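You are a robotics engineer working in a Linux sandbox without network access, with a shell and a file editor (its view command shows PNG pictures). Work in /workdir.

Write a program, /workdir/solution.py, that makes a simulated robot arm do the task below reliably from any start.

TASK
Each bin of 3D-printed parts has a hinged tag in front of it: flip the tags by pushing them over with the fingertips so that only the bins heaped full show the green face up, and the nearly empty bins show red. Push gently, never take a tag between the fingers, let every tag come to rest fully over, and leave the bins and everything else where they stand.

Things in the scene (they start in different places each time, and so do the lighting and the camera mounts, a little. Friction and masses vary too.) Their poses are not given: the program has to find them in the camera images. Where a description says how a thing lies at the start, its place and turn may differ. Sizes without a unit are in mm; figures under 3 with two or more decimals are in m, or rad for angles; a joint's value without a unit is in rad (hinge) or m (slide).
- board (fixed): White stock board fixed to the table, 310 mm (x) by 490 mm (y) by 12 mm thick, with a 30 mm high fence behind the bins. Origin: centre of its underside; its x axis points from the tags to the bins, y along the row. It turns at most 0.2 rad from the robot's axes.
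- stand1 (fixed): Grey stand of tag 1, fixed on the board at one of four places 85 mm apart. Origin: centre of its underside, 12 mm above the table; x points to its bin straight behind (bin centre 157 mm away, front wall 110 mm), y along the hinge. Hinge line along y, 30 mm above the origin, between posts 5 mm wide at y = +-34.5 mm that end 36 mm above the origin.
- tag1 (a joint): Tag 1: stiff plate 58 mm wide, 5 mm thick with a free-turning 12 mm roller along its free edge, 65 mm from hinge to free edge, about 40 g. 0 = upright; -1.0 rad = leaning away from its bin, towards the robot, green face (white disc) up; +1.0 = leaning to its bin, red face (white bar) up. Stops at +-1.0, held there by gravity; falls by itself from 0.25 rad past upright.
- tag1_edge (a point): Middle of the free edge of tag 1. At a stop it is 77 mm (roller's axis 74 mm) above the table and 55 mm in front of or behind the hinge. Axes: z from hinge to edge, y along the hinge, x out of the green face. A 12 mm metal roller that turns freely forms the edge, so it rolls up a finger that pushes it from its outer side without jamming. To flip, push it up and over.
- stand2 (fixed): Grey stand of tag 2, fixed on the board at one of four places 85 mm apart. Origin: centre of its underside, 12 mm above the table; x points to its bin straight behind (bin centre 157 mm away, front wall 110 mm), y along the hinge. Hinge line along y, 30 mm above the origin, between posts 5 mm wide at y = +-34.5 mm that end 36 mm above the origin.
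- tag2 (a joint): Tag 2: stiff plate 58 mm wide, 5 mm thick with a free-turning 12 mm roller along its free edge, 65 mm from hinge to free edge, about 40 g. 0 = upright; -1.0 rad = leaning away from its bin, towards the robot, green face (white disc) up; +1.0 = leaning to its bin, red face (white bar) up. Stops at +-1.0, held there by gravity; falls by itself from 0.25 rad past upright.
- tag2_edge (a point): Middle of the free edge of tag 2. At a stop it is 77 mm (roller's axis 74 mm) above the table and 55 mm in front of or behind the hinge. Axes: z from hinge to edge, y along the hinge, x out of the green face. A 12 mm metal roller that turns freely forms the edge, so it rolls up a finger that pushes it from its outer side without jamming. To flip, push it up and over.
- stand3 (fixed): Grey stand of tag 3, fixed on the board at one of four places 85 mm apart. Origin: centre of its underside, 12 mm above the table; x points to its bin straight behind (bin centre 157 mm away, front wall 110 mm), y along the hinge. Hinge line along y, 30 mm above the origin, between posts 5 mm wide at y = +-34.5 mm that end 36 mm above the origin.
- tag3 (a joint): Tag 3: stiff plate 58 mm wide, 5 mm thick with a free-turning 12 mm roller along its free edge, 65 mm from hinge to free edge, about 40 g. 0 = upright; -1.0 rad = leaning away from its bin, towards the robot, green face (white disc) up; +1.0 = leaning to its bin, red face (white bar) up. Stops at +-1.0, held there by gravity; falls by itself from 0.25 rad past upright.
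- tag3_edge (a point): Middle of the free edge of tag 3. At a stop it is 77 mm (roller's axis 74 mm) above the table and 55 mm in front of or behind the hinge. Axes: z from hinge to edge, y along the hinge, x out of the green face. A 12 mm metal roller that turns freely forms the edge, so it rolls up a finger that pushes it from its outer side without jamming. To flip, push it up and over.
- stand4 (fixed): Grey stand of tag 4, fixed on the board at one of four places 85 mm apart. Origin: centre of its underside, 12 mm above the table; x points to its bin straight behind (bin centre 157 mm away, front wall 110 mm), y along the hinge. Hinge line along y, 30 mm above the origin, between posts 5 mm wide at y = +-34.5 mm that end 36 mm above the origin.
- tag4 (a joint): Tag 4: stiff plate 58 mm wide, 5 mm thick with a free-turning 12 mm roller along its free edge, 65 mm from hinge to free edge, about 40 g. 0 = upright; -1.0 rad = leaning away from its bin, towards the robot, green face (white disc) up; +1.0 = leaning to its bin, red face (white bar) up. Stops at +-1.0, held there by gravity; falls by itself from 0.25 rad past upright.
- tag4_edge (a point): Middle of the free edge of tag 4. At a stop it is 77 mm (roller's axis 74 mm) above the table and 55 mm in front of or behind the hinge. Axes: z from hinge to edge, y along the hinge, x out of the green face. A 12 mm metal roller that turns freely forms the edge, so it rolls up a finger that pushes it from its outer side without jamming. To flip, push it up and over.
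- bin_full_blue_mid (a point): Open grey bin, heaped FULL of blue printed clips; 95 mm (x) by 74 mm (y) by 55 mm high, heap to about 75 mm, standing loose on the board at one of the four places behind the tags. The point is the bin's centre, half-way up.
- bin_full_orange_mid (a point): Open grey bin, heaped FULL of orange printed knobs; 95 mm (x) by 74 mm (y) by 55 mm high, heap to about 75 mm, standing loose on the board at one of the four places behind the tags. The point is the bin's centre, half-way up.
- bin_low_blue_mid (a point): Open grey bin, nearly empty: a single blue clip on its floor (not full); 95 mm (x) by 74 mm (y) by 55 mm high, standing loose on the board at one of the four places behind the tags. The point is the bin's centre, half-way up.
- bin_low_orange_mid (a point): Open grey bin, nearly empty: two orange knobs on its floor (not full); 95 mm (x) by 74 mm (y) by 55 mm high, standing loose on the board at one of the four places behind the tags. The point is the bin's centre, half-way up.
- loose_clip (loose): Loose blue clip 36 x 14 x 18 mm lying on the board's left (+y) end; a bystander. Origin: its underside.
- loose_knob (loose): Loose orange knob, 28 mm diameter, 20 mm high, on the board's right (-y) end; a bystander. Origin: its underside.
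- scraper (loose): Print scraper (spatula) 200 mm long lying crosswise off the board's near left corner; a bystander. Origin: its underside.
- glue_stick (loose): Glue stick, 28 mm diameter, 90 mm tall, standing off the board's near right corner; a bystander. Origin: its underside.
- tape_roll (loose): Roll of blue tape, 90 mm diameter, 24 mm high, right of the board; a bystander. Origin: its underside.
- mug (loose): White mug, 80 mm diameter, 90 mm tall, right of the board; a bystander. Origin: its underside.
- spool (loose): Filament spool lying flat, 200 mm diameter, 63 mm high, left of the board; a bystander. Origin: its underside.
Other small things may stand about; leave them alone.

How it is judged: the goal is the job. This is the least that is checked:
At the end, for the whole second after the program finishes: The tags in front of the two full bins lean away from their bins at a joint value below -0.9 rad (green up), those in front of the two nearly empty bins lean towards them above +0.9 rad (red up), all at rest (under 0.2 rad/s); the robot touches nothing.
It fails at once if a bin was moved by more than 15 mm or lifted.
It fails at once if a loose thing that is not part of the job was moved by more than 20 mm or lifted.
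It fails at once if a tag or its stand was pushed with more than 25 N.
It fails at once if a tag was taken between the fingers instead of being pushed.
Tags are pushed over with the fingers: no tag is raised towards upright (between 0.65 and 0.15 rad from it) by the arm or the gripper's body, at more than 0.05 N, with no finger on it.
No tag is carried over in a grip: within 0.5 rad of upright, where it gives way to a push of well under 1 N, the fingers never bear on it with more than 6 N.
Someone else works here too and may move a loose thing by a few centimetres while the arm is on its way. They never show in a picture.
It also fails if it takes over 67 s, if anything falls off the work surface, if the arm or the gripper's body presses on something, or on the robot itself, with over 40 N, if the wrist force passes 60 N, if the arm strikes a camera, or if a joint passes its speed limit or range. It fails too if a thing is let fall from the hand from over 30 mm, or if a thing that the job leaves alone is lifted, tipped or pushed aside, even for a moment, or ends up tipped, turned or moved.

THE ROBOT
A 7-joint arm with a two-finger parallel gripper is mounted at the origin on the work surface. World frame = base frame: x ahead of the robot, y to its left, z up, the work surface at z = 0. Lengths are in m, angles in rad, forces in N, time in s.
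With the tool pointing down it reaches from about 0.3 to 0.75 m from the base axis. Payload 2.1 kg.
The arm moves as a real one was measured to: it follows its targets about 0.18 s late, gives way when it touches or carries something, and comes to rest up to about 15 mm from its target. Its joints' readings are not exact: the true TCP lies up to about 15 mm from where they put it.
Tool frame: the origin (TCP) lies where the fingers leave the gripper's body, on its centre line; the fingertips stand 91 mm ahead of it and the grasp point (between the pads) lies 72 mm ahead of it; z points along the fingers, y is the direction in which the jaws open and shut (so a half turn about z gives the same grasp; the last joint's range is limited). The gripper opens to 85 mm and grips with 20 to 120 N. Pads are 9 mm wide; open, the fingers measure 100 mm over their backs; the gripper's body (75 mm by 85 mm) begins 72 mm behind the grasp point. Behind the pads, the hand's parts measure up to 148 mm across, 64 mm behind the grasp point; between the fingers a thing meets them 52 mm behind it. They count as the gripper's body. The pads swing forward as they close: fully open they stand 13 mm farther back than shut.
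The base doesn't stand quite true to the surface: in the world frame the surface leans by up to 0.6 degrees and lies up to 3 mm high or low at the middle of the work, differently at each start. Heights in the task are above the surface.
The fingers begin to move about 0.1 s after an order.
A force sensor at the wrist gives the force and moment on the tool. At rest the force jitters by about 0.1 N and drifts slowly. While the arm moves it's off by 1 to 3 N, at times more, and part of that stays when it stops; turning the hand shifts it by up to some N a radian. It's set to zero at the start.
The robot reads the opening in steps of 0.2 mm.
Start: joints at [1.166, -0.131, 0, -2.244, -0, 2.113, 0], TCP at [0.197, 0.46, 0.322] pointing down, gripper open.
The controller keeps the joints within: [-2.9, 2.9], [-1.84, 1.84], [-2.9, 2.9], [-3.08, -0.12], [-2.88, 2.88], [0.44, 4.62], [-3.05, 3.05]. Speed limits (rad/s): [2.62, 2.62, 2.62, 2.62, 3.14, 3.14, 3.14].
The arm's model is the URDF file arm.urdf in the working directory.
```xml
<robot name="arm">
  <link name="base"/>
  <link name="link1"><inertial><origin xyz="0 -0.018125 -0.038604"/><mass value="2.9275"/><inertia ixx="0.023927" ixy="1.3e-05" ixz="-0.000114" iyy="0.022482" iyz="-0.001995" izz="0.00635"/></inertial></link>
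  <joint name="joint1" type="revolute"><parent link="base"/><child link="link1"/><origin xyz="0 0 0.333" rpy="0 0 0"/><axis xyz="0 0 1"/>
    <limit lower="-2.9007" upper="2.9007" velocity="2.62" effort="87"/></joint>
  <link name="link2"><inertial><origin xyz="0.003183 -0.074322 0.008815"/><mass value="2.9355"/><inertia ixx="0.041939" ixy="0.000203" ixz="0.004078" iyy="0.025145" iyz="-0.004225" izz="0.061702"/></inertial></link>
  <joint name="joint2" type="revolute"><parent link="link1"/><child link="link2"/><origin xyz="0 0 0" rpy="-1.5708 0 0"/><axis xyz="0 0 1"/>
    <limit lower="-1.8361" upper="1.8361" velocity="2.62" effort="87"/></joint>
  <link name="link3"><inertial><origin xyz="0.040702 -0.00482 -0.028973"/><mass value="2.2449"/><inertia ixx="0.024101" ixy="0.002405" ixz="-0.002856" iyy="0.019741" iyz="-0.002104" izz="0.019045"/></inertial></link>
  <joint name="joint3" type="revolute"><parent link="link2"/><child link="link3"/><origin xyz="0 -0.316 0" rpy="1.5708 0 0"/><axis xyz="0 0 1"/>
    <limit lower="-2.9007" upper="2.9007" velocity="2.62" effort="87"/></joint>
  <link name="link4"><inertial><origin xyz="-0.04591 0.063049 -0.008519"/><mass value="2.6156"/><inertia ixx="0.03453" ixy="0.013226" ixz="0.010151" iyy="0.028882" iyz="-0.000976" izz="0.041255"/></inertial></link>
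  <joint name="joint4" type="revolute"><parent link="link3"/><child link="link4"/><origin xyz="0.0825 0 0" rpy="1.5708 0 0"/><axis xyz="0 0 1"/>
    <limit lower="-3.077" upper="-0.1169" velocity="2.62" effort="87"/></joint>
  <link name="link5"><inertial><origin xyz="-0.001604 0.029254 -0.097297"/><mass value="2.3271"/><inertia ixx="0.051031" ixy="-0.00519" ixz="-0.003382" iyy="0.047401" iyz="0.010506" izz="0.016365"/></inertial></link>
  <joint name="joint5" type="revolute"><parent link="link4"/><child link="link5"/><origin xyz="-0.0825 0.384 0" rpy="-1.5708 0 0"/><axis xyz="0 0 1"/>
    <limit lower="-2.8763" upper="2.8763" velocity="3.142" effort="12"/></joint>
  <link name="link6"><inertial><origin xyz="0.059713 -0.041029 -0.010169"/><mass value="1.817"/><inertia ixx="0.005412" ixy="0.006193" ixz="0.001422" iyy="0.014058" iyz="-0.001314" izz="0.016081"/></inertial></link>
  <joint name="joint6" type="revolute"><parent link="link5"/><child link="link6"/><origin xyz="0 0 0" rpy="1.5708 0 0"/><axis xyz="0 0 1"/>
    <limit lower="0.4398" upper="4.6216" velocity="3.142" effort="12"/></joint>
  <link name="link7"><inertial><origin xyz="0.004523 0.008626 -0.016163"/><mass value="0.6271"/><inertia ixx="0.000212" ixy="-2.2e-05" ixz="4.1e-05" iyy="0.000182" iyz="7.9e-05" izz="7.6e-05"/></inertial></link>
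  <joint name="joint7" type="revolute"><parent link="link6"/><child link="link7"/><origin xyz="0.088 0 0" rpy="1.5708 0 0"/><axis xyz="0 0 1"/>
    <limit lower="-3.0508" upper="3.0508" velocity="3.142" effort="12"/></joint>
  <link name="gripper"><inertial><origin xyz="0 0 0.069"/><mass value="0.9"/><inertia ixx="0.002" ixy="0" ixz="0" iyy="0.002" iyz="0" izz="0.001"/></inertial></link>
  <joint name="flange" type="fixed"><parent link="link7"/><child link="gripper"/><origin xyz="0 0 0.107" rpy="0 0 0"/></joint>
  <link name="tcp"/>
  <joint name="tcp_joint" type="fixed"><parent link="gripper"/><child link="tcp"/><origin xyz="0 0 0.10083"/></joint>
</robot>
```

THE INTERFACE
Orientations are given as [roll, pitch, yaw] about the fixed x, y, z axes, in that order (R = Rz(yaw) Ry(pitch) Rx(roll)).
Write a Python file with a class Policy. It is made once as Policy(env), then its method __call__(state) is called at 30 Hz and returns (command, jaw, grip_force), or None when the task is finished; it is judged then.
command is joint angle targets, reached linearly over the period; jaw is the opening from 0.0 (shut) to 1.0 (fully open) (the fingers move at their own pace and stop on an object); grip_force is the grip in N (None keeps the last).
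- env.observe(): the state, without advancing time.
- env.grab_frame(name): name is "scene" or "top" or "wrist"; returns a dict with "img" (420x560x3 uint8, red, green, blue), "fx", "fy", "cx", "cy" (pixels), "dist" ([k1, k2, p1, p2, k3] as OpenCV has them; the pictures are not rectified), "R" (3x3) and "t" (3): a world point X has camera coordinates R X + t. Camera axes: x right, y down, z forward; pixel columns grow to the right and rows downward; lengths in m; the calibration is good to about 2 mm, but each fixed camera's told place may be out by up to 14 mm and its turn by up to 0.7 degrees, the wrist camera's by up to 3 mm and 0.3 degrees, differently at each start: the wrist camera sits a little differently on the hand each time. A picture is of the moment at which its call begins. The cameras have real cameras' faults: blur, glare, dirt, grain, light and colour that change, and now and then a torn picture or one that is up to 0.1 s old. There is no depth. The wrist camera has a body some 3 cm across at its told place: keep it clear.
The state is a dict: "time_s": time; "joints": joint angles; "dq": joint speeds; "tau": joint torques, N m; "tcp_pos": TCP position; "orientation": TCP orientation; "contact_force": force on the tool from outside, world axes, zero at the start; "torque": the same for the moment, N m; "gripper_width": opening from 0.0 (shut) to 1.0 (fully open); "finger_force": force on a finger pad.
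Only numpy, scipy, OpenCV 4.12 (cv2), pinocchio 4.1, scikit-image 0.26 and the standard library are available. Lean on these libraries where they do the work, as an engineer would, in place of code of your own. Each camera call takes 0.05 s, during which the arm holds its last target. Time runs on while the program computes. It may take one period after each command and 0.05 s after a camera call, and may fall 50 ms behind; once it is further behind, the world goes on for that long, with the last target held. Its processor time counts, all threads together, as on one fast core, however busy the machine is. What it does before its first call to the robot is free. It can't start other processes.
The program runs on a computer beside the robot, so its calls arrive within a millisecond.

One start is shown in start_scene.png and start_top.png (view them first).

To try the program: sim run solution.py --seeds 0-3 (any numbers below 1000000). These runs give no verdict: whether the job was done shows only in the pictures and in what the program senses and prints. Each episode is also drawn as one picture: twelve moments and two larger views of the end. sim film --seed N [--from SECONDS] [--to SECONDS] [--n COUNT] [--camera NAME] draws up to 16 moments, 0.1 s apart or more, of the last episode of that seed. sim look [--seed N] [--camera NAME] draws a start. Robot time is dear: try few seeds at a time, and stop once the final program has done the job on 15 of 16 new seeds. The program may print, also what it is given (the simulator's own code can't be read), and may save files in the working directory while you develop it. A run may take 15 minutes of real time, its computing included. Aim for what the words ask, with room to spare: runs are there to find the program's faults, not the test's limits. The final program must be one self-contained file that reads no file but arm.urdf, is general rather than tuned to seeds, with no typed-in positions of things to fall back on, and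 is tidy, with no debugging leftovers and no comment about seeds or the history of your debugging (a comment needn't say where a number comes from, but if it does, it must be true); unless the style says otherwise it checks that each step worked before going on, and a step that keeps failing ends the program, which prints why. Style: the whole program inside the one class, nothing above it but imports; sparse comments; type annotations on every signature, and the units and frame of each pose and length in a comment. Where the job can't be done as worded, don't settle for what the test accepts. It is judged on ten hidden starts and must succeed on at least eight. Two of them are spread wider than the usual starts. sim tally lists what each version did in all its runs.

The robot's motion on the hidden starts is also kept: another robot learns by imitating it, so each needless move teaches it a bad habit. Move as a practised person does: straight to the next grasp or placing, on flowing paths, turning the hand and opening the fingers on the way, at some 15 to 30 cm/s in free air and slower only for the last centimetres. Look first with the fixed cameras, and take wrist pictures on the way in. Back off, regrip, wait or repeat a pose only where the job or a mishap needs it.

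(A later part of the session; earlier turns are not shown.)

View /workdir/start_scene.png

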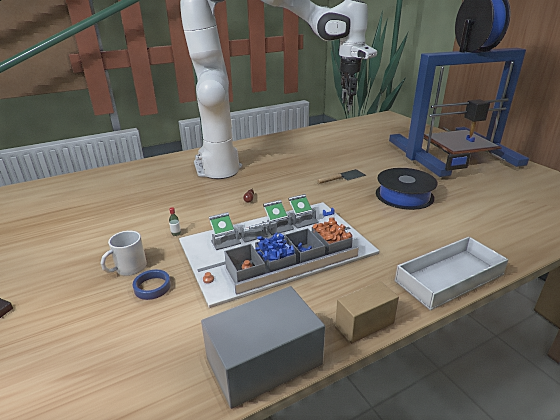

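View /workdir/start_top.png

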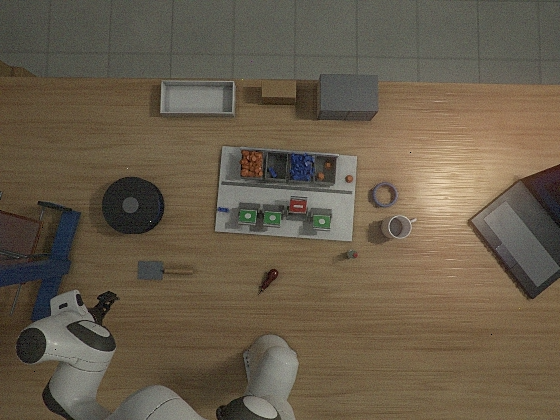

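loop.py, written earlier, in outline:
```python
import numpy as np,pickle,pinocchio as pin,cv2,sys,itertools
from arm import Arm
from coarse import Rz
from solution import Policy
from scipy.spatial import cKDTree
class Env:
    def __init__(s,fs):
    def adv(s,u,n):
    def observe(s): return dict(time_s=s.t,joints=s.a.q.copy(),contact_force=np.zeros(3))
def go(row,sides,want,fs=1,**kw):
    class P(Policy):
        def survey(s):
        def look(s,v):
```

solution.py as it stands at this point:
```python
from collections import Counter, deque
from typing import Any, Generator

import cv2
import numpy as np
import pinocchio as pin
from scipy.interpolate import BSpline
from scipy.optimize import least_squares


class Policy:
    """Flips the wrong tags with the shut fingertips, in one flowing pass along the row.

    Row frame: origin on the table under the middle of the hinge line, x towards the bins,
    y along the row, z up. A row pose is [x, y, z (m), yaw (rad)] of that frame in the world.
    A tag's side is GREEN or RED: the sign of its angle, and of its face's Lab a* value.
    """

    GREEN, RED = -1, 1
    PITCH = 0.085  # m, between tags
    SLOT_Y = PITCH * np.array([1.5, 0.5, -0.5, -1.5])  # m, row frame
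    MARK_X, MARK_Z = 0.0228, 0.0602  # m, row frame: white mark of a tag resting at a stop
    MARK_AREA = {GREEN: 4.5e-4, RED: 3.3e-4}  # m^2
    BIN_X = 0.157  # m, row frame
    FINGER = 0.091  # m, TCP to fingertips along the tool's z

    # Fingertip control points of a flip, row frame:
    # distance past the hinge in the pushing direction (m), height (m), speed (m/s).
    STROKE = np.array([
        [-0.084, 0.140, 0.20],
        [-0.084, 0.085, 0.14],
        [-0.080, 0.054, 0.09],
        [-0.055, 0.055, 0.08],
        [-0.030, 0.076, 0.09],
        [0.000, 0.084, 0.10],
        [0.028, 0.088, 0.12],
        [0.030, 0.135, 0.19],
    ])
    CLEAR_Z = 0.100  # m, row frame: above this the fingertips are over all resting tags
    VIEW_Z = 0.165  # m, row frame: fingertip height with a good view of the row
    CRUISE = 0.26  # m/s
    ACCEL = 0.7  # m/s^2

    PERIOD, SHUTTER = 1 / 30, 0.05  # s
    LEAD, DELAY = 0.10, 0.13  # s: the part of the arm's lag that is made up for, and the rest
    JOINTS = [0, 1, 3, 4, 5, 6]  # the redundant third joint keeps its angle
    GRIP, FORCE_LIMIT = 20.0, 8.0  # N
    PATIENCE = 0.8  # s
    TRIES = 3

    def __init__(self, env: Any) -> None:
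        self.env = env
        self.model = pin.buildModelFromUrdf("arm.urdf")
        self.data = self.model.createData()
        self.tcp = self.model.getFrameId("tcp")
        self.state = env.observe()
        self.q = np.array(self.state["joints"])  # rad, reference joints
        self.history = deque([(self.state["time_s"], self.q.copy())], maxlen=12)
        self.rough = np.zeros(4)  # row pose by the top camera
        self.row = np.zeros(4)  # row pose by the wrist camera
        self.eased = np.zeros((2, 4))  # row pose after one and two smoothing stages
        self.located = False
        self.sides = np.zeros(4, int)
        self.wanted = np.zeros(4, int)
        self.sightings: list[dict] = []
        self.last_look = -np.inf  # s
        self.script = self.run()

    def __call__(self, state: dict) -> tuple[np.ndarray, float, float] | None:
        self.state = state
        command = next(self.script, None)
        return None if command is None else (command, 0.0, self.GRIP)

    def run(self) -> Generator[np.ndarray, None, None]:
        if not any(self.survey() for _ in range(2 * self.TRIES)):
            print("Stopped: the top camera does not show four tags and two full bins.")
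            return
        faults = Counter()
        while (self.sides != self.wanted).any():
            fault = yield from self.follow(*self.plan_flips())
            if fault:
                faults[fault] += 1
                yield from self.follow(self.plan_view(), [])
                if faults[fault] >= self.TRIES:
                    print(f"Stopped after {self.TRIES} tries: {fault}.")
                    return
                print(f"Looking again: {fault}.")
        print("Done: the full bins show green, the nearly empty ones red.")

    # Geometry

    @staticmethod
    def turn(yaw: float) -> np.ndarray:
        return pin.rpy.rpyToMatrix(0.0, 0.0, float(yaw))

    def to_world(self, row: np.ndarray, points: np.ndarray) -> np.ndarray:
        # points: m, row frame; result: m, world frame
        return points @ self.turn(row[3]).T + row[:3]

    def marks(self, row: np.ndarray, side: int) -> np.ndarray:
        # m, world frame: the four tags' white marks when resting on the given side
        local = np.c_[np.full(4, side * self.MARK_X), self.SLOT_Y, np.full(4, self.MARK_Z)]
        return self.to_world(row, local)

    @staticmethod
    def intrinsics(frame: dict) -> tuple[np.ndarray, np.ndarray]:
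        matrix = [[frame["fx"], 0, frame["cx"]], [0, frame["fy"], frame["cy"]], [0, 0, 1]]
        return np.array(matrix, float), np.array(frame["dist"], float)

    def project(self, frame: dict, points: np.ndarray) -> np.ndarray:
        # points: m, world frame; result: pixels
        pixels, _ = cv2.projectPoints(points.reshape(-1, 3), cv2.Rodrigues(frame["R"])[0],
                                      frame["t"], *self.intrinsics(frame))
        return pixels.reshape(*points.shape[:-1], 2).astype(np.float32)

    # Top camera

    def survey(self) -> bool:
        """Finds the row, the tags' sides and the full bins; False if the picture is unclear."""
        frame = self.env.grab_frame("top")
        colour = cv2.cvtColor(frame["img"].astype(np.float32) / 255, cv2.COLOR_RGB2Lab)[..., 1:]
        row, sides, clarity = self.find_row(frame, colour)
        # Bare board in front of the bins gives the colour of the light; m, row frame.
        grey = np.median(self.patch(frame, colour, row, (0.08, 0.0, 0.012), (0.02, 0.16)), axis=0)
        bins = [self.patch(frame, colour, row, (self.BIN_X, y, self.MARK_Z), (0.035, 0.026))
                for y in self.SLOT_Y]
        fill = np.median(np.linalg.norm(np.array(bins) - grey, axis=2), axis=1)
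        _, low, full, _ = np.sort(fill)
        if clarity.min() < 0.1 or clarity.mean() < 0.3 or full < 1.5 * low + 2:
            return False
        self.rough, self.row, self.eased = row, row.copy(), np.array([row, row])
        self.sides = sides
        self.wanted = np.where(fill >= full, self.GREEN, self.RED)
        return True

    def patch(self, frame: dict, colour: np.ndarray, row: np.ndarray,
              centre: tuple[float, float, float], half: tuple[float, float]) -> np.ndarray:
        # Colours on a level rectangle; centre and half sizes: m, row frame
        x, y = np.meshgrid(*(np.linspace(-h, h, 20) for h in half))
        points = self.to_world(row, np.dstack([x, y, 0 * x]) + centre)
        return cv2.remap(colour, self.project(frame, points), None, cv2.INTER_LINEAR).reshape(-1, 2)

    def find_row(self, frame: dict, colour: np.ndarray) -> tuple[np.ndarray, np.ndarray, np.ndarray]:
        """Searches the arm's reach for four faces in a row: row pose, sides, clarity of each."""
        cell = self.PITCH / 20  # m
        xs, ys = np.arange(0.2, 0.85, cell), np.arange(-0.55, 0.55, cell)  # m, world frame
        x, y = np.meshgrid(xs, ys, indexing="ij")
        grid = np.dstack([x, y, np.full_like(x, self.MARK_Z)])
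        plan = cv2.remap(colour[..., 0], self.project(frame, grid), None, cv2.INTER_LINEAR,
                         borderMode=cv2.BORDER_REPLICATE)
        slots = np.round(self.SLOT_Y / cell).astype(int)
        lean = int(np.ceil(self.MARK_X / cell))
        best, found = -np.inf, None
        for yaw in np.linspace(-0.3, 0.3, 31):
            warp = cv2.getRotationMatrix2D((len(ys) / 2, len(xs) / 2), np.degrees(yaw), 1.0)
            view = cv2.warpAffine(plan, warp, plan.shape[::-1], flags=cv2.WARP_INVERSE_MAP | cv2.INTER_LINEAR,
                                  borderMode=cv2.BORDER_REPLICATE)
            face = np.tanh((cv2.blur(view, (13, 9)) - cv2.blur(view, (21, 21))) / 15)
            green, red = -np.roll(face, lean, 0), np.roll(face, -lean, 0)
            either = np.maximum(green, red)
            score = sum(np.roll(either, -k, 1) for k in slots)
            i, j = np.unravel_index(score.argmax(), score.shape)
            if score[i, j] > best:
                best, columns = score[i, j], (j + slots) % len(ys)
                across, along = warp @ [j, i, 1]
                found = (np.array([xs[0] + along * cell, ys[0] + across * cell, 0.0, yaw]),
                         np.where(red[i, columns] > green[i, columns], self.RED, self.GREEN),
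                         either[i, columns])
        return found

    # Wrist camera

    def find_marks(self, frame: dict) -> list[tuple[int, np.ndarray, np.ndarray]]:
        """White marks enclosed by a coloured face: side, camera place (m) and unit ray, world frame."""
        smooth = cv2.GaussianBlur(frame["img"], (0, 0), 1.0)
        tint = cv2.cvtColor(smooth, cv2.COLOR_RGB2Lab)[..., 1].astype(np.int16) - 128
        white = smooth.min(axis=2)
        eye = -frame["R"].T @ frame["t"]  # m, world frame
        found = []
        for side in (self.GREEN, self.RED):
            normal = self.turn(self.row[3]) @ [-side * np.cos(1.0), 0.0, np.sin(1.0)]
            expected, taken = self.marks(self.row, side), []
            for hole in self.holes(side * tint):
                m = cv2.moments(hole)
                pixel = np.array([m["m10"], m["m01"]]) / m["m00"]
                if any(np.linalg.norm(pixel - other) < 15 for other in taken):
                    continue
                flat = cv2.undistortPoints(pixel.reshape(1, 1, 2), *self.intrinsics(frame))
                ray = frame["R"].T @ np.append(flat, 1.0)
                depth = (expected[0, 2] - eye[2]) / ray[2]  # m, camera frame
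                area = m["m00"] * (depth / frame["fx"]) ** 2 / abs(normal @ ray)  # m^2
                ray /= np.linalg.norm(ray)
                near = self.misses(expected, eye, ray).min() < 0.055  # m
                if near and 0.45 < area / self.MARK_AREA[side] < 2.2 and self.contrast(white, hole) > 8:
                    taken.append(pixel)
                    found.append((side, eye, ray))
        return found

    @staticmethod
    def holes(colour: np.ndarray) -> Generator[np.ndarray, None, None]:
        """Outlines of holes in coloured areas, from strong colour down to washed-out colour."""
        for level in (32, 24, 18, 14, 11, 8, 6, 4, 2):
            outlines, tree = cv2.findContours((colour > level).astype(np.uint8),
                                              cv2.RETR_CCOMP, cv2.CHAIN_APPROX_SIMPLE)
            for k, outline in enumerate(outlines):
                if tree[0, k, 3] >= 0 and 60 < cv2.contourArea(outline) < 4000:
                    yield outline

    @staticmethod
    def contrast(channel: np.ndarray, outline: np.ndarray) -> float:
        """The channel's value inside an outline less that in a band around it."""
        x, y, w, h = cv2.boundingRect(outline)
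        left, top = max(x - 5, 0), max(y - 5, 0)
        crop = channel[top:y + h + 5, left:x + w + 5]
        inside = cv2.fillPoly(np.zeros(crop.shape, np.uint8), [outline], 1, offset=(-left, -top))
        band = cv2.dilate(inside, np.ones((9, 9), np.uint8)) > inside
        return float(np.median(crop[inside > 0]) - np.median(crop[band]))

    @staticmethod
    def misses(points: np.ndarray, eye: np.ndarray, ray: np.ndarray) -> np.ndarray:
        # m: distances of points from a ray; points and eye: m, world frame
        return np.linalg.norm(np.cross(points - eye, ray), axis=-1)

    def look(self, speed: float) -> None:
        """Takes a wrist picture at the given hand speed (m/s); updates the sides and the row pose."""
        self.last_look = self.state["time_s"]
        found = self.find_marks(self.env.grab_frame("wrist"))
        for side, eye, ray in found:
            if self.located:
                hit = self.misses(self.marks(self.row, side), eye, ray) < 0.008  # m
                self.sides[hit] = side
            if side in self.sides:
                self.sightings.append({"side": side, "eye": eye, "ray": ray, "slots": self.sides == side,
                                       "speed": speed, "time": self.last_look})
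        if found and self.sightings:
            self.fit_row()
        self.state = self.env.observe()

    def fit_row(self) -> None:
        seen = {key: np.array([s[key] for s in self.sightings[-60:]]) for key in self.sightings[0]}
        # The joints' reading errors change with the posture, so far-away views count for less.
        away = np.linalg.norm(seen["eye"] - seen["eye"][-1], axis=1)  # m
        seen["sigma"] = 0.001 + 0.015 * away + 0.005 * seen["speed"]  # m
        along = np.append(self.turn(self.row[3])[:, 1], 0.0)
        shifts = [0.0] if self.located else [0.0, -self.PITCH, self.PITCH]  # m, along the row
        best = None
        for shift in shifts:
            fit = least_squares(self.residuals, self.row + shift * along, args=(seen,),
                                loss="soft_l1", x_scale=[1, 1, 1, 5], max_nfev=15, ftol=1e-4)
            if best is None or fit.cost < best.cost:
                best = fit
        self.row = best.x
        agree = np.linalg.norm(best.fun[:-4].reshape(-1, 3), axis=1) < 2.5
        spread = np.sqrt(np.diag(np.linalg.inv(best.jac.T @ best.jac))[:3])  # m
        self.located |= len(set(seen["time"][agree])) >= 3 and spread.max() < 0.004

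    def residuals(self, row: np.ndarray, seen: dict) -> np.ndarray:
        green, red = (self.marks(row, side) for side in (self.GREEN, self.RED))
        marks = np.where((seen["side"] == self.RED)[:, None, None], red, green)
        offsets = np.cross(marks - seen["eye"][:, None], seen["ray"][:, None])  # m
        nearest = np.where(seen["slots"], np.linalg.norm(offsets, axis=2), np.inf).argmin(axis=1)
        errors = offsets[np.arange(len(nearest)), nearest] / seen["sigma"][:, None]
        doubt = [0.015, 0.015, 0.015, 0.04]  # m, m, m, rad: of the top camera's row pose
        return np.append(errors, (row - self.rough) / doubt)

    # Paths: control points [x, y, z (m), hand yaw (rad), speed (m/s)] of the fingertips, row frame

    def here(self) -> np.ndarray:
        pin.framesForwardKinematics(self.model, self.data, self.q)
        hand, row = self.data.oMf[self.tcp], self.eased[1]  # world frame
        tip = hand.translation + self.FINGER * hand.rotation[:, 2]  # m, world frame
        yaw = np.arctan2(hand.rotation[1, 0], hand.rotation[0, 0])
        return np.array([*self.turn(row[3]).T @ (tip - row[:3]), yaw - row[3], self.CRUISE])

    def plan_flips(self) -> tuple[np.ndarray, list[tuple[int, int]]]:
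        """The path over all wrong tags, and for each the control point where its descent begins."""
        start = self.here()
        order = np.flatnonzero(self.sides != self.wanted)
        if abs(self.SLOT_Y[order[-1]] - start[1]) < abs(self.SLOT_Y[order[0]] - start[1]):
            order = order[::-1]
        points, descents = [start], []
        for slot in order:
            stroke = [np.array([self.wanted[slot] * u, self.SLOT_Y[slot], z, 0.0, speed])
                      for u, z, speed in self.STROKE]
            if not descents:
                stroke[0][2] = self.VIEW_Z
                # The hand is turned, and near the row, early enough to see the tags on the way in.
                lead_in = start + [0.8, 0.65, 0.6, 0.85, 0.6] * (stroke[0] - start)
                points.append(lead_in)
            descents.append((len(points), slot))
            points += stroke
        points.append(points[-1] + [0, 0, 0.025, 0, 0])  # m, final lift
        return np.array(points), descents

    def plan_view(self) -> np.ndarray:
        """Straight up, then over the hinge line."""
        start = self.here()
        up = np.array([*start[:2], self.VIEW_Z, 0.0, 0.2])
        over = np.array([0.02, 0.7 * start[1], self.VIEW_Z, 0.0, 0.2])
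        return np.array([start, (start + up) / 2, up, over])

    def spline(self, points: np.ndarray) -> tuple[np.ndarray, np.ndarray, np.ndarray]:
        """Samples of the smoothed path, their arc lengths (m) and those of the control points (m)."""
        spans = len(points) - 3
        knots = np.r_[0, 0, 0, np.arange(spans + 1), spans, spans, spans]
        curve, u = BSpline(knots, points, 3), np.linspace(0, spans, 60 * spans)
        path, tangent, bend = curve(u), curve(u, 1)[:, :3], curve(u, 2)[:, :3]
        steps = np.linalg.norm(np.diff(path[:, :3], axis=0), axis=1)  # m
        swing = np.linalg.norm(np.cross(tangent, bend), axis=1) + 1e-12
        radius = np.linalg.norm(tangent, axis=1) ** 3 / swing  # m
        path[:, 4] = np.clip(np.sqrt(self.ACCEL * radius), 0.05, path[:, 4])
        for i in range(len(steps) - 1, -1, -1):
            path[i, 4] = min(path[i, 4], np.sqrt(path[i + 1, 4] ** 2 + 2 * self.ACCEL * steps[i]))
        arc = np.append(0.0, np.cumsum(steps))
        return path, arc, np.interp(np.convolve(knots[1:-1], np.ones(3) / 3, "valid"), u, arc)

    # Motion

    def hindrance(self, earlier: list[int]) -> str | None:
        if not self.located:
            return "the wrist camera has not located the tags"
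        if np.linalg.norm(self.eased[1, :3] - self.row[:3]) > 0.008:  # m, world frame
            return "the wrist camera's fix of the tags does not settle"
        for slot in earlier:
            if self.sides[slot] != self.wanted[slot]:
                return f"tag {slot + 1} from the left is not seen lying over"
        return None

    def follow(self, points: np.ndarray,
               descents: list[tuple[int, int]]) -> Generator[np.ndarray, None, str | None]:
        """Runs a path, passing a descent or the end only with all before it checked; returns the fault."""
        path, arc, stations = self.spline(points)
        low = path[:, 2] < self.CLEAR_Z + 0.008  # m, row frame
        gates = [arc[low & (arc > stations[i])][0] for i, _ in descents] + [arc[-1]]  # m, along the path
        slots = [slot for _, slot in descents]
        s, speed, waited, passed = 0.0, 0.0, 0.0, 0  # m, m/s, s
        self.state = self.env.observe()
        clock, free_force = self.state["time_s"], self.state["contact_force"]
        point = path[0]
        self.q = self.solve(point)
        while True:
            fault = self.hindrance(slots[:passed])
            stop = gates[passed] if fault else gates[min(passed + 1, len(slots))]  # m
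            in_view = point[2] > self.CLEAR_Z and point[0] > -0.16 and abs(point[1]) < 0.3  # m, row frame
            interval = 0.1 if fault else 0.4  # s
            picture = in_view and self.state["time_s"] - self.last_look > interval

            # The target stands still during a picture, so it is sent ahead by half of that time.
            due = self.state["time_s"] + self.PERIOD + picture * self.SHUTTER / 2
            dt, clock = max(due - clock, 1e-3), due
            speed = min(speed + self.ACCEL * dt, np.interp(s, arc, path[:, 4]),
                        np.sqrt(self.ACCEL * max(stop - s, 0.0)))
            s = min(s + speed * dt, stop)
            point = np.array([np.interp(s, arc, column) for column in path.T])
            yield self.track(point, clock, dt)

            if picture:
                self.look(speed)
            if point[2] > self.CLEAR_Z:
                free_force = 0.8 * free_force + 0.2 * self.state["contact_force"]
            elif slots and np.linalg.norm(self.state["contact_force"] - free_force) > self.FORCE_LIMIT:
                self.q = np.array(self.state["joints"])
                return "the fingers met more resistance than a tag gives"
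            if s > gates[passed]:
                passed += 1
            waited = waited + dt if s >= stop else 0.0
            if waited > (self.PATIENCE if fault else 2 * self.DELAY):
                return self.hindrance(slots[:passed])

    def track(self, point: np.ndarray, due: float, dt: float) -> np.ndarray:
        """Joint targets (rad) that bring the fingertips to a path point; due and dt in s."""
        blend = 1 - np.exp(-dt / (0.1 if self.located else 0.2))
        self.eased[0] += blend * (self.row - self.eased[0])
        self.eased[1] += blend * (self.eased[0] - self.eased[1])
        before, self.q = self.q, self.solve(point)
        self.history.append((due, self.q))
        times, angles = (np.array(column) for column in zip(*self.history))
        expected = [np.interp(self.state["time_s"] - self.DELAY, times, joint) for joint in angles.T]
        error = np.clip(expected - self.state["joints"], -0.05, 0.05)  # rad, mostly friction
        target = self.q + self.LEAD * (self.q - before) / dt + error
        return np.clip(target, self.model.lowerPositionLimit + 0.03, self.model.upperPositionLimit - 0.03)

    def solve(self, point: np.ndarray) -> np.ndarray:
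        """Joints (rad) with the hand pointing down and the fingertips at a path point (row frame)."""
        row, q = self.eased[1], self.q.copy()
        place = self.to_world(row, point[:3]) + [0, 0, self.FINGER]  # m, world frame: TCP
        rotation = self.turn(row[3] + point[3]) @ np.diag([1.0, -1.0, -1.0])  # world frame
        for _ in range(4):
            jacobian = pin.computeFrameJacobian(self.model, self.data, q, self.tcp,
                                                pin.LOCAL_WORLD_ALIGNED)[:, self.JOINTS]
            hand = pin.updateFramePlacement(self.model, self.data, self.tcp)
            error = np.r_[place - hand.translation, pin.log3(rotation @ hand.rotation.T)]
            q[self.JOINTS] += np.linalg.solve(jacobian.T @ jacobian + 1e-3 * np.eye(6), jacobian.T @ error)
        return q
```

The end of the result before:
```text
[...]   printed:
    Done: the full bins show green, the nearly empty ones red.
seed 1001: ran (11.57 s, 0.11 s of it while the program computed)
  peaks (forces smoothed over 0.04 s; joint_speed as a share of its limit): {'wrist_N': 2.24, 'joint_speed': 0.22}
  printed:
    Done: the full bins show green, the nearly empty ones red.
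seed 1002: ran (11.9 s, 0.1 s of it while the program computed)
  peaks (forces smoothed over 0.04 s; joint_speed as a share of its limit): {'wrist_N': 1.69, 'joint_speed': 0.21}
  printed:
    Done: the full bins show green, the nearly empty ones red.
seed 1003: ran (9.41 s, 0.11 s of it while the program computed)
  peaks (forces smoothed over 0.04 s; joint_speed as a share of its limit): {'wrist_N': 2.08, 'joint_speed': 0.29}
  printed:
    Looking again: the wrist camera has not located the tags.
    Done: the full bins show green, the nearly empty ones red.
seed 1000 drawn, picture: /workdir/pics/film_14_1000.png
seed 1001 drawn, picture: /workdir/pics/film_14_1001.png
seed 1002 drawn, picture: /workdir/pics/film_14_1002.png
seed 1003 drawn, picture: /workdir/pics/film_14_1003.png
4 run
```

```bash
cd /workdir; cat solution.py tail.py > dev.py; sim run dev.py --seeds 1003 | tee o.txt; python an.py $(grep -o 'r_[0-9]*_-\?[0-9]*' o.txt)
```

View /workdir/w.png

```text
seed 1003: ran (9.41 s, 0.11 s of it while the program computed)
  peaks (forces smoothed over 0.04 s; joint_speed as a share of its limit): {'wrist_N': 2.08, 'joint_speed': 0.29}
  printed:
    Looking again: the wrist camera has not located the tags.
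    Done: the full bins show green, the nearly empty ones red.
    r_496_-42 rough [ 0.496 -0.042  0.     0.06 ] diff [  3. -14.   7.  20.] [-1  1 -1 -1] [ 1  1 -1 -1]
seed 1003 drawn, picture: /workdir/pics/film_15_1003.png
1 run
0.00 [-268.  519.  232.] False [-1  1 -1 -1] [495.7 -41.8   0.   60. ]
1.39 [-160.  322.  188.] False [-1  1 -1 -1] [503.3 -49.3   8.9  55.3]
1.54 [-145.  292.  184.] False [-1  1 -1 -1] [503.2 -50.    8.1  55.5]
1.69 [-134.  266.  186.] False [-1  1 -1 -1] [506.5 -55.1   2.2  54.2]
1.84 [-118.  237.  180.] False [-1  1 -1 -1] [501.1 -61.1   6.6  35. ]
1.99 [-106.  207.  175.] False [-1  1 -1 -1] [501.1 -61.5   6.   39.3]
2.14 [-91. 172. 161.] False [-1  1 -1 -1] [500.3 -55.5   8.6  60.7]
2.29 [-84. 144. 145.] False [-1  1 -1 -1] [500.4 -54.3   7.6  61.7]
2.44 [-83. 131. 128.] False [-1  1 -1 -1] [501.2 -54.7   6.1  58.5]
2.59 [-84. 130. 115.] False [-1  1 -1 -1] [502.  -55.1   4.6  57. ]
2.74 [-85. 130. 110.] False [-1  1 -1 -1] [502.6 -55.3   3.6  56.3]
2.89 [-84. 129. 111.] False [-1  1 -1 -1] [502.8 -55.4   3.3  55.8]
3.19 [-84. 129. 111.] False [-1  1 -1 -1] [502.9 -55.4   3.   55.4]
3.49 [-84. 129. 110.] False [-1  1 -1 -1] [503.  -55.5   2.8  54.9]
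3.64 [-83. 129. 112.] True [-1  1 -1 -1] [503.  -55.5   2.9  55. ]
4.09 [-35. 108. 168.] True [-1  1 -1 -1] [500.6 -54.5   5.3  67.9]
4.54 [ 23.  92. 162.] True [-1  1 -1 -1] [498.4 -55.7   6.6  80.6]
5.44 [-72. 120. 163.] True [-1  1 -1 -1] [499.8 -54.4   5.8  76.4]
5.76 [-87. 124. 121.] True [-1  1 -1 -1] [500.7 -54.3   4.8  75.2]
7.34 [ 19. 129.  91.] True [ 1  1 -1 -1] [499.1 -54.4   6.2  84.8]
7.79 [ 31. 130. 150.] True [ 1  1 -1 -1] [498.4 -55.6   7.   79.9]
```

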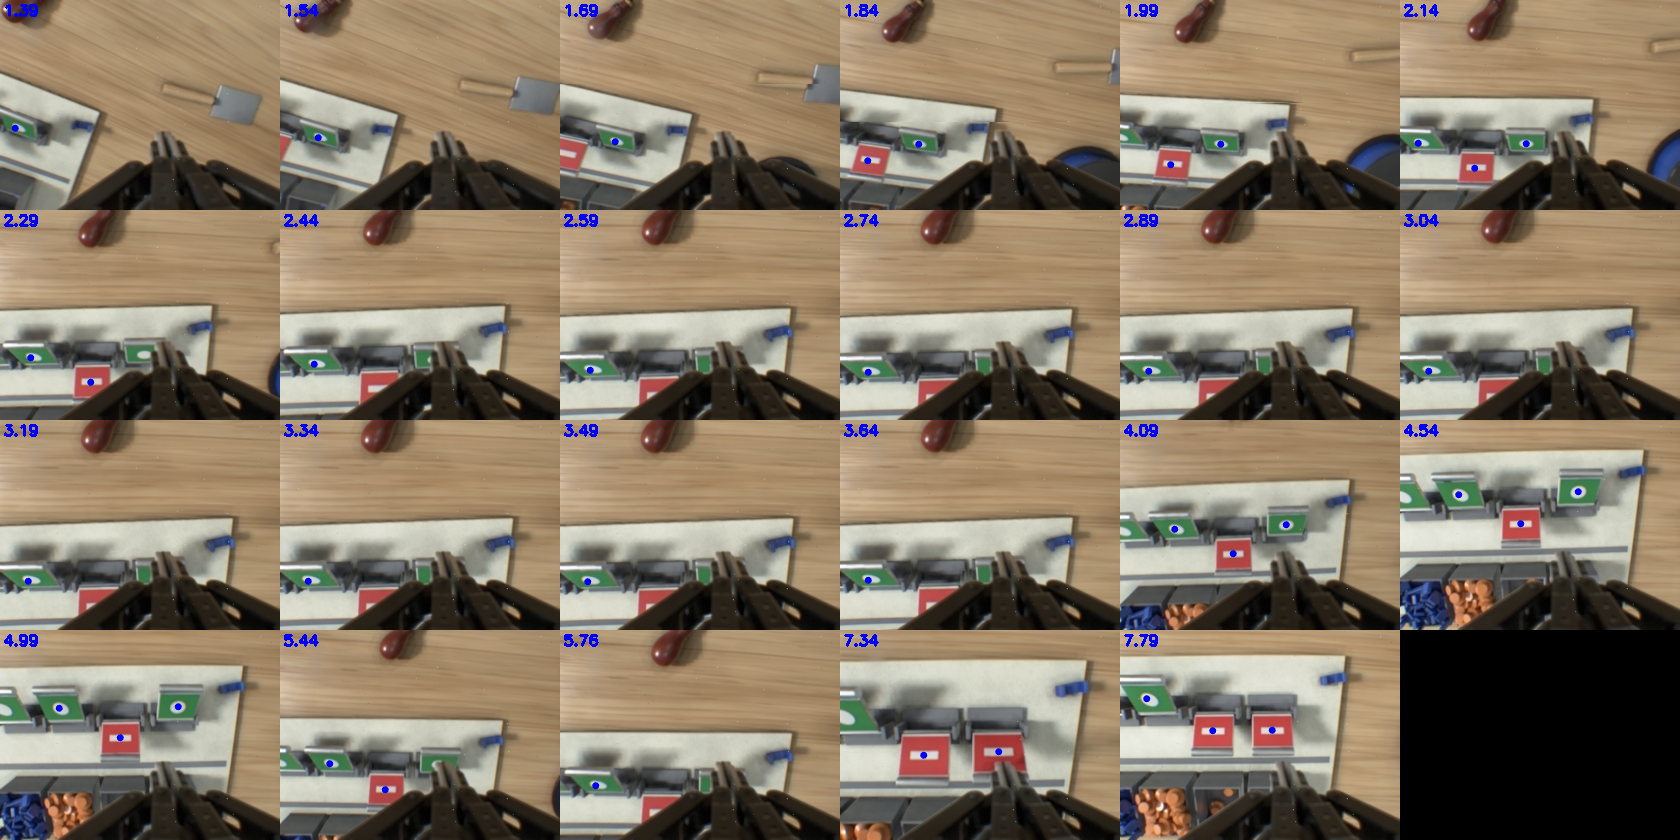

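```bash
cd /workdir; cat > conf.py <<'E'
import pickle,glob,numpy as np,solution
from scipy.optimize import least_squares
def ls(*a,**k):
    r=least_squares(*a,**k);fits.append(r);return r
solution.least_squares=ls
class Env:
    def observe(s): return s.st
    def grab_frame(s,n): return s.f
for n in sorted(glob.glob('data/r_*.pkl')):
    L,F=pickle.load(open(n,'rb'));e=Env();e.st=L[0]['st'];p=solution.Policy(e);p.rough=L[0]['row'];p.row=p.rough.copy();p.sides=L[0]['sides'].copy()
    l=next(l for l in L if (l['sides']!=L[0]['sides']).any());k=np.flatnonzero(l['sides']!=L[0]['sides'])[0];truth=p.marks(l['row'],1)[k];print(n)
    for st,f,_ in F[:10]:
        l=min(L,key=lambda l:abs(l['st']['time_s']-st['time_s']))
        if st['time_s']>3.3:break
        e.st=p.state=st;e.f=f;fits=[];m=len(p.sightings);p.look(.22 if l['pt'][2]>.14 else .15)
        if fits:
            b=min(fits,key=lambda r:r.cost);print('  z%.0f'%(l['pt'][2]*1e3),len(p.sightings)-m,p.located,'spread',(1e3*np.sqrt(np.diag(np.linalg.inv(b.jac.T@b.jac))[:3])).round(1),'err',((p.marks(p.row,1)[k]-truth)*1e3).round(1))
E
python conf.py
```

```text
data/r_479_-50.pkl
  z169 1 False spread [12.9  5.6 17. ] err [-0.5  4.2  7.6]
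  z160 1 False spread [12.1  5.7 16.2] err [ 0.3 -2.4  5.8]
  z146 2 False spread [5.1 4.2 6.7] err [ 0.6 -2.8  5.4]
  z127 2 False spread [4.4 3.5 5.6] err [ 1.6 -3.1  3.8]
  z113 2 False spread [4.5 3.8 6. ] err [-0.3  0.3  6.1]
  z107 2 False spread [4.2 3.2 5.5] err [-0.3  1.6  5.2]
  z105 2 False spread [3.6 2.7 4.6] err [0.  1.8 4.4]
  z88 2 True spread [3.1 2.3 3.9] err [0.1 2.  4.1]
data/r_486_-127.pkl
  z181 2 False spread [7.  3.8 9. ] err [ 3.6 -7.4  1.5]
  z176 2 False spread [5.5 2.7 7.1] err [ 3.4 -7.   1.6]
  z171 2 False spread [5.9 2.9 7.5] err [11.8 -6.9 -9.3]
  z164 2 False spread [5.9 3.6 7.5] err [ 8.2 -3.1 -5.9]
  z154 3 False spread [3.4 2.2 4.5] err [2.5 0.3 0.3]
  z138 3 True spread [2.4 1.5 3.2] err [0.4 1.3 1.6]
  z85 2 True spread [1.6 1.  2.1] err [-0.7  1.3  1. ]
data/r_496_-42.pkl
  z191 1 False spread [10.6  6.8 14.4] err [8.1 4.7 2.7]
  z185 1 False spread [10.   5.9 13.8] err [7.9 4.1 1.8]
  z178 1 False spread [ 9.6  5.8 13. ] err [11.4 -1.  -4. ]
  z170 2 False spread [6.6 3.7 9.4] err [ 8.5 -7.4  0.3]
  z158 2 False spread [4.9 2.6 7.2] err [ 8.  -7.7 -0.3]
  z140 3 False spread [4.2 2.8 6.3] err [ 4.5 -1.6  2.3]
  z122 2 False spread [3.  2.2 4.6] err [ 4.5 -0.2  1.2]
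  z110 1 False spread [3.1 2.4 4.7] err [ 5.5 -0.7 -0.1]
  z107 1 False spread [3.1 2.5 4.7] err [ 6.3 -1.  -1.1]
  z107 1 False spread [3.  2.5 4.6] err [ 6.8 -1.2 -1.9]
data/r_514_-125.pkl
  z176 2 False spread [6.  3.3 8. ] err [ 7.3  3.3 -1.7]
  z171 2 False spread [4.9 3.9 6.5] err [-2.2  4.9 11.4]
  z164 2 False spread [5.8 4.8 8. ] err [ 0.5 -0.5  7.1]
  z155 2 False spread [4.4 2.9 6.1] err [-2.4  3.2 10.1]
  z139 2 False spread [4.4 3.  6.3] err [ 1.5 -2.8  2.1]
  z119 2 True spread [2.2 1.2 3.1] err [-0.6 -0.1  3.2]
  z82 2 True spread [1.8 1.  2.7] err [-0.2  0.5  1.4]
data/r_516_163.pkl
  z198 2 False spread [6.7 1.9 8.7] err [4.2 4.6 0.1]
  z193 3 False spread [3.1 1.4 4.4] err [2.6 4.3 2.4]
  z188 3 False spread [3.1 1.9 4.7] err [ 5.4  1.  -0.5]
  z183 3 True spread [2.1 1.2 3.5] err [3.1 1.6 1. ]
  z162 4 True spread [1.3 1.3 3. ] err [0.8 0.2 3. ]
  z104 4 True spread [0.8 1.  2.2] err [ 0.  -1.5  2.2]
data/r_518_27.pkl
  z192 1 False spread [18.   9.1 24.8] err [-3.7  9.6  9.9]
  z187 1 False spread [15.2  7.7 20.8] err [3.2 1.6 2.3]
  z181 2 False spread [4.4 3.2 7.7] err [1.  3.4 3.3]
  z175 2 False spread [3.7 3.5 8.3] err [ 6.8 -3.7 -4.2]
  z168 2 False spread [3.1 2.2 6.1] err [ 1.2 -0.4  2.9]
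  z157 2 False spread [2.5 1.8 5.3] err [ 0.1 -0.7  3.4]
  z138 3 True spread [1.2 1.5 3.6] err [-0.  -1.7  1.5]
  z85 2 True spread [1.3 1.3 3.5] err [-0.5 -2.   1. ]
data/r_541_-35.pkl
  z189 2 False spread [6.9 3.5 8.9] err [ 8.4 -2.2  3.2]
  z183 2 False spread [5.4 2.5 7.1] err [ 7.9 -1.8  3.5]
  z178 3 False spread [3.4 1.7 4.7] err [ 7.3 -2.3  3. ]
  z171 2 False spread [4.3 2.  5.7] err [ 8.3 -1.   1.1]
  z162 2 False spread [4.9 2.4 6.7] err [6.5 1.5 2.5]
  z148 3 False spread [3.1 1.7 4.3] err [5.1 3.1 3.2]
  z129 3 True spread [2.3 1.2 3.1] err [3.7 3.9 3.6]
  z97 2 True spread [1.6 0.9 2.2] err [2.9 4.  3. ]
data/r_550_26.pkl
  z182 2 False spread [6.4 3.  8.7] err [5.6 3.3 0. ]
  z177 2 False spread [5.1 2.1 7. ] err [4.6 3.5 0.7]
  z172 3 False spread [3.4 1.5 4.6] err [2.7 3.5 2.6]
  z165 2 False spread [3.6 1.6 4.7] err [2.  3.1 3.1]
  z155 2 False spread [4.  1.9 5.4] err [2.5 1.5 2.2]
  z139 2 False spread [3.5 1.4 4.7] err [1.9 1.  2. ]
  z121 2 False spread [3.2 1.1 4.1] err [1.5 0.8 1.6]
  z106 2 True spread [2.5 1.  3.5] err [ 2.6 -0.1 -2.3]
  z84 1 True spread [2.6 1.  3.7] err [ 2.8 -0.1 -2.4]
```

```bash
cd /workdir; sed -i 's/spread.max() < 0.004/spread.max() < 0.007/; s/interval = 0.1 if fault else 0.4/interval = 0.1 if fault or not passed else 0.4/' solution.py; cat solution.py tail.py > dev.py; sim run dev.py --seeds 1003 | tee o.txt; python an.py $(grep -o 'r_[0-9]*_-\?[0-9]*' o.txt)
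python - <<'E'
# reach and joint margins over a wide range of row poses, on the fitted arm model
from loop import *
for x in (.40,.62):
  for y in (-.24,.26):
    for yaw in (-.2,.2):
        for sides,want in (([1,-1,-1,1],[-1,1,1,-1]),([-1,1,1,-1],[1,-1,-1,1])):
            T,ref,dev,Q=go([x,y,0,yaw],sides,want)
            print(x,y,yaw,'dev %.1f'%(dev.max()*1e3),'q4',Q[:,3].min().round(2),Q[:,3].max().round(2),'q6 %.2f'%Q[:,5].max(),'vmax %.2f'%(abs(np.diff(Q,axis=0)).max()*120))
E
```

View /workdir/v.png

```text
seed 1003: ran (6.16 s, 0.11 s of it while the program computed)
  peaks (forces smoothed over 0.04 s; joint_speed as a share of its limit): {'wrist_N': 1.65, 'joint_speed': 0.23}
  printed:
    Done: the full bins show green, the nearly empty ones red.
    r_496_-42 rough [ 0.496 -0.042  0.     0.06 ] diff [  2. -14.  10.  15.] [-1  1 -1 -1] [ 1  1 -1 -1]
seed 1003 drawn, picture: /workdir/pics/film_16_1003.png
1 run
0.00 [-268.  519.  232.] False [-1  1 -1 -1] [495.7 -41.8   0.   60. ]
1.39 [-160.  322.  188.] False [-1  1 -1 -1] [503.3 -49.3   8.9  55.3]
1.54 [-145.  292.  184.] False [-1  1 -1 -1] [503.2 -50.    8.1  55.5]
1.69 [-134.  266.  186.] False [-1  1 -1 -1] [506.5 -55.1   2.2  54.2]
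1.84 [-118.  237.  180.] False [-1  1 -1 -1] [501.1 -61.1   6.6  35. ]
1.99 [-106.  207.  175.] False [-1  1 -1 -1] [501.1 -61.5   6.   39.3]
2.14 [-91. 172. 161.] True [-1  1 -1 -1] [500.3 -55.5   8.6  60.7]
2.29 [-84. 144. 145.] True [-1  1 -1 -1] [500.5 -54.4   7.5  61.6]
2.44 [-84. 130. 126.] True [-1  1 -1 -1] [501.2 -54.8   6.1  58.4]
4.09 [ 23. 127.  90.] True [ 1  1 -1 -1] [498.1 -53.9   9.6  71.7]
4.54 [ 32. 129. 152.] True [ 1  1 -1 -1] [497.7 -55.6  10.3  74.6]
0.4 -0.24 -0.2 dev 6.2 q4 -2.8 -2.05 q6 2.66 vmax 0.60
0.4 -0.24 -0.2 dev 5.9 q4 -2.85 -2.18 q6 2.66 vmax 0.72
0.4 -0.24 0.2 dev 6.8 q4 -2.78 -1.97 q6 2.66 vmax 0.69
0.4 -0.24 0.2 dev 6.0 q4 -2.98 -2.06 q6 2.67 vmax 0.86
0.4 0.26 -0.2 dev 5.6 q4 -2.76 -1.91 q6 2.65 vmax 0.76
0.4 0.26 -0.2 dev 5.3 q4 -2.94 -2.05 q6 2.67 vmax 1.76
0.4 0.26 0.2 dev 5.6 q4 -2.77 -1.98 q6 2.65 vmax 0.68
0.4 0.26 0.2 dev 5.3 q4 -2.84 -2.14 q6 2.66 vmax 1.43
0.62 -0.24 -0.2 dev 6.9 q4 -2.35 -1.06 q6 2.45 vmax 0.98
0.62 -0.24 -0.2 dev 7.2 q4 -2.46 -1.25 q6 2.46 vmax 0.98
0.62 -0.24 0.2 dev 17.7 q4 -2.37 -0.53 q6 2.46 vmax 1.86
0.62 -0.24 0.2 dev 7.1 q4 -2.57 -1.08 q6 2.51 vmax 1.08
0.62 0.26 -0.2 dev 24.4 q4 -2.24 -0.48 q6 2.45 vmax 2.43
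0.62 0.26 -0.2 dev 7.1 q4 -2.27 -1.06 q6 2.51 vmax 0.68
0.62 0.26 0.2 dev 8.1 q4 -2.24 -0.93 q6 2.44 vmax 1.00
0.62 0.26 0.2 dev 7.1 q4 -2.24 -1.17 q6 2.45 vmax 0.76
```

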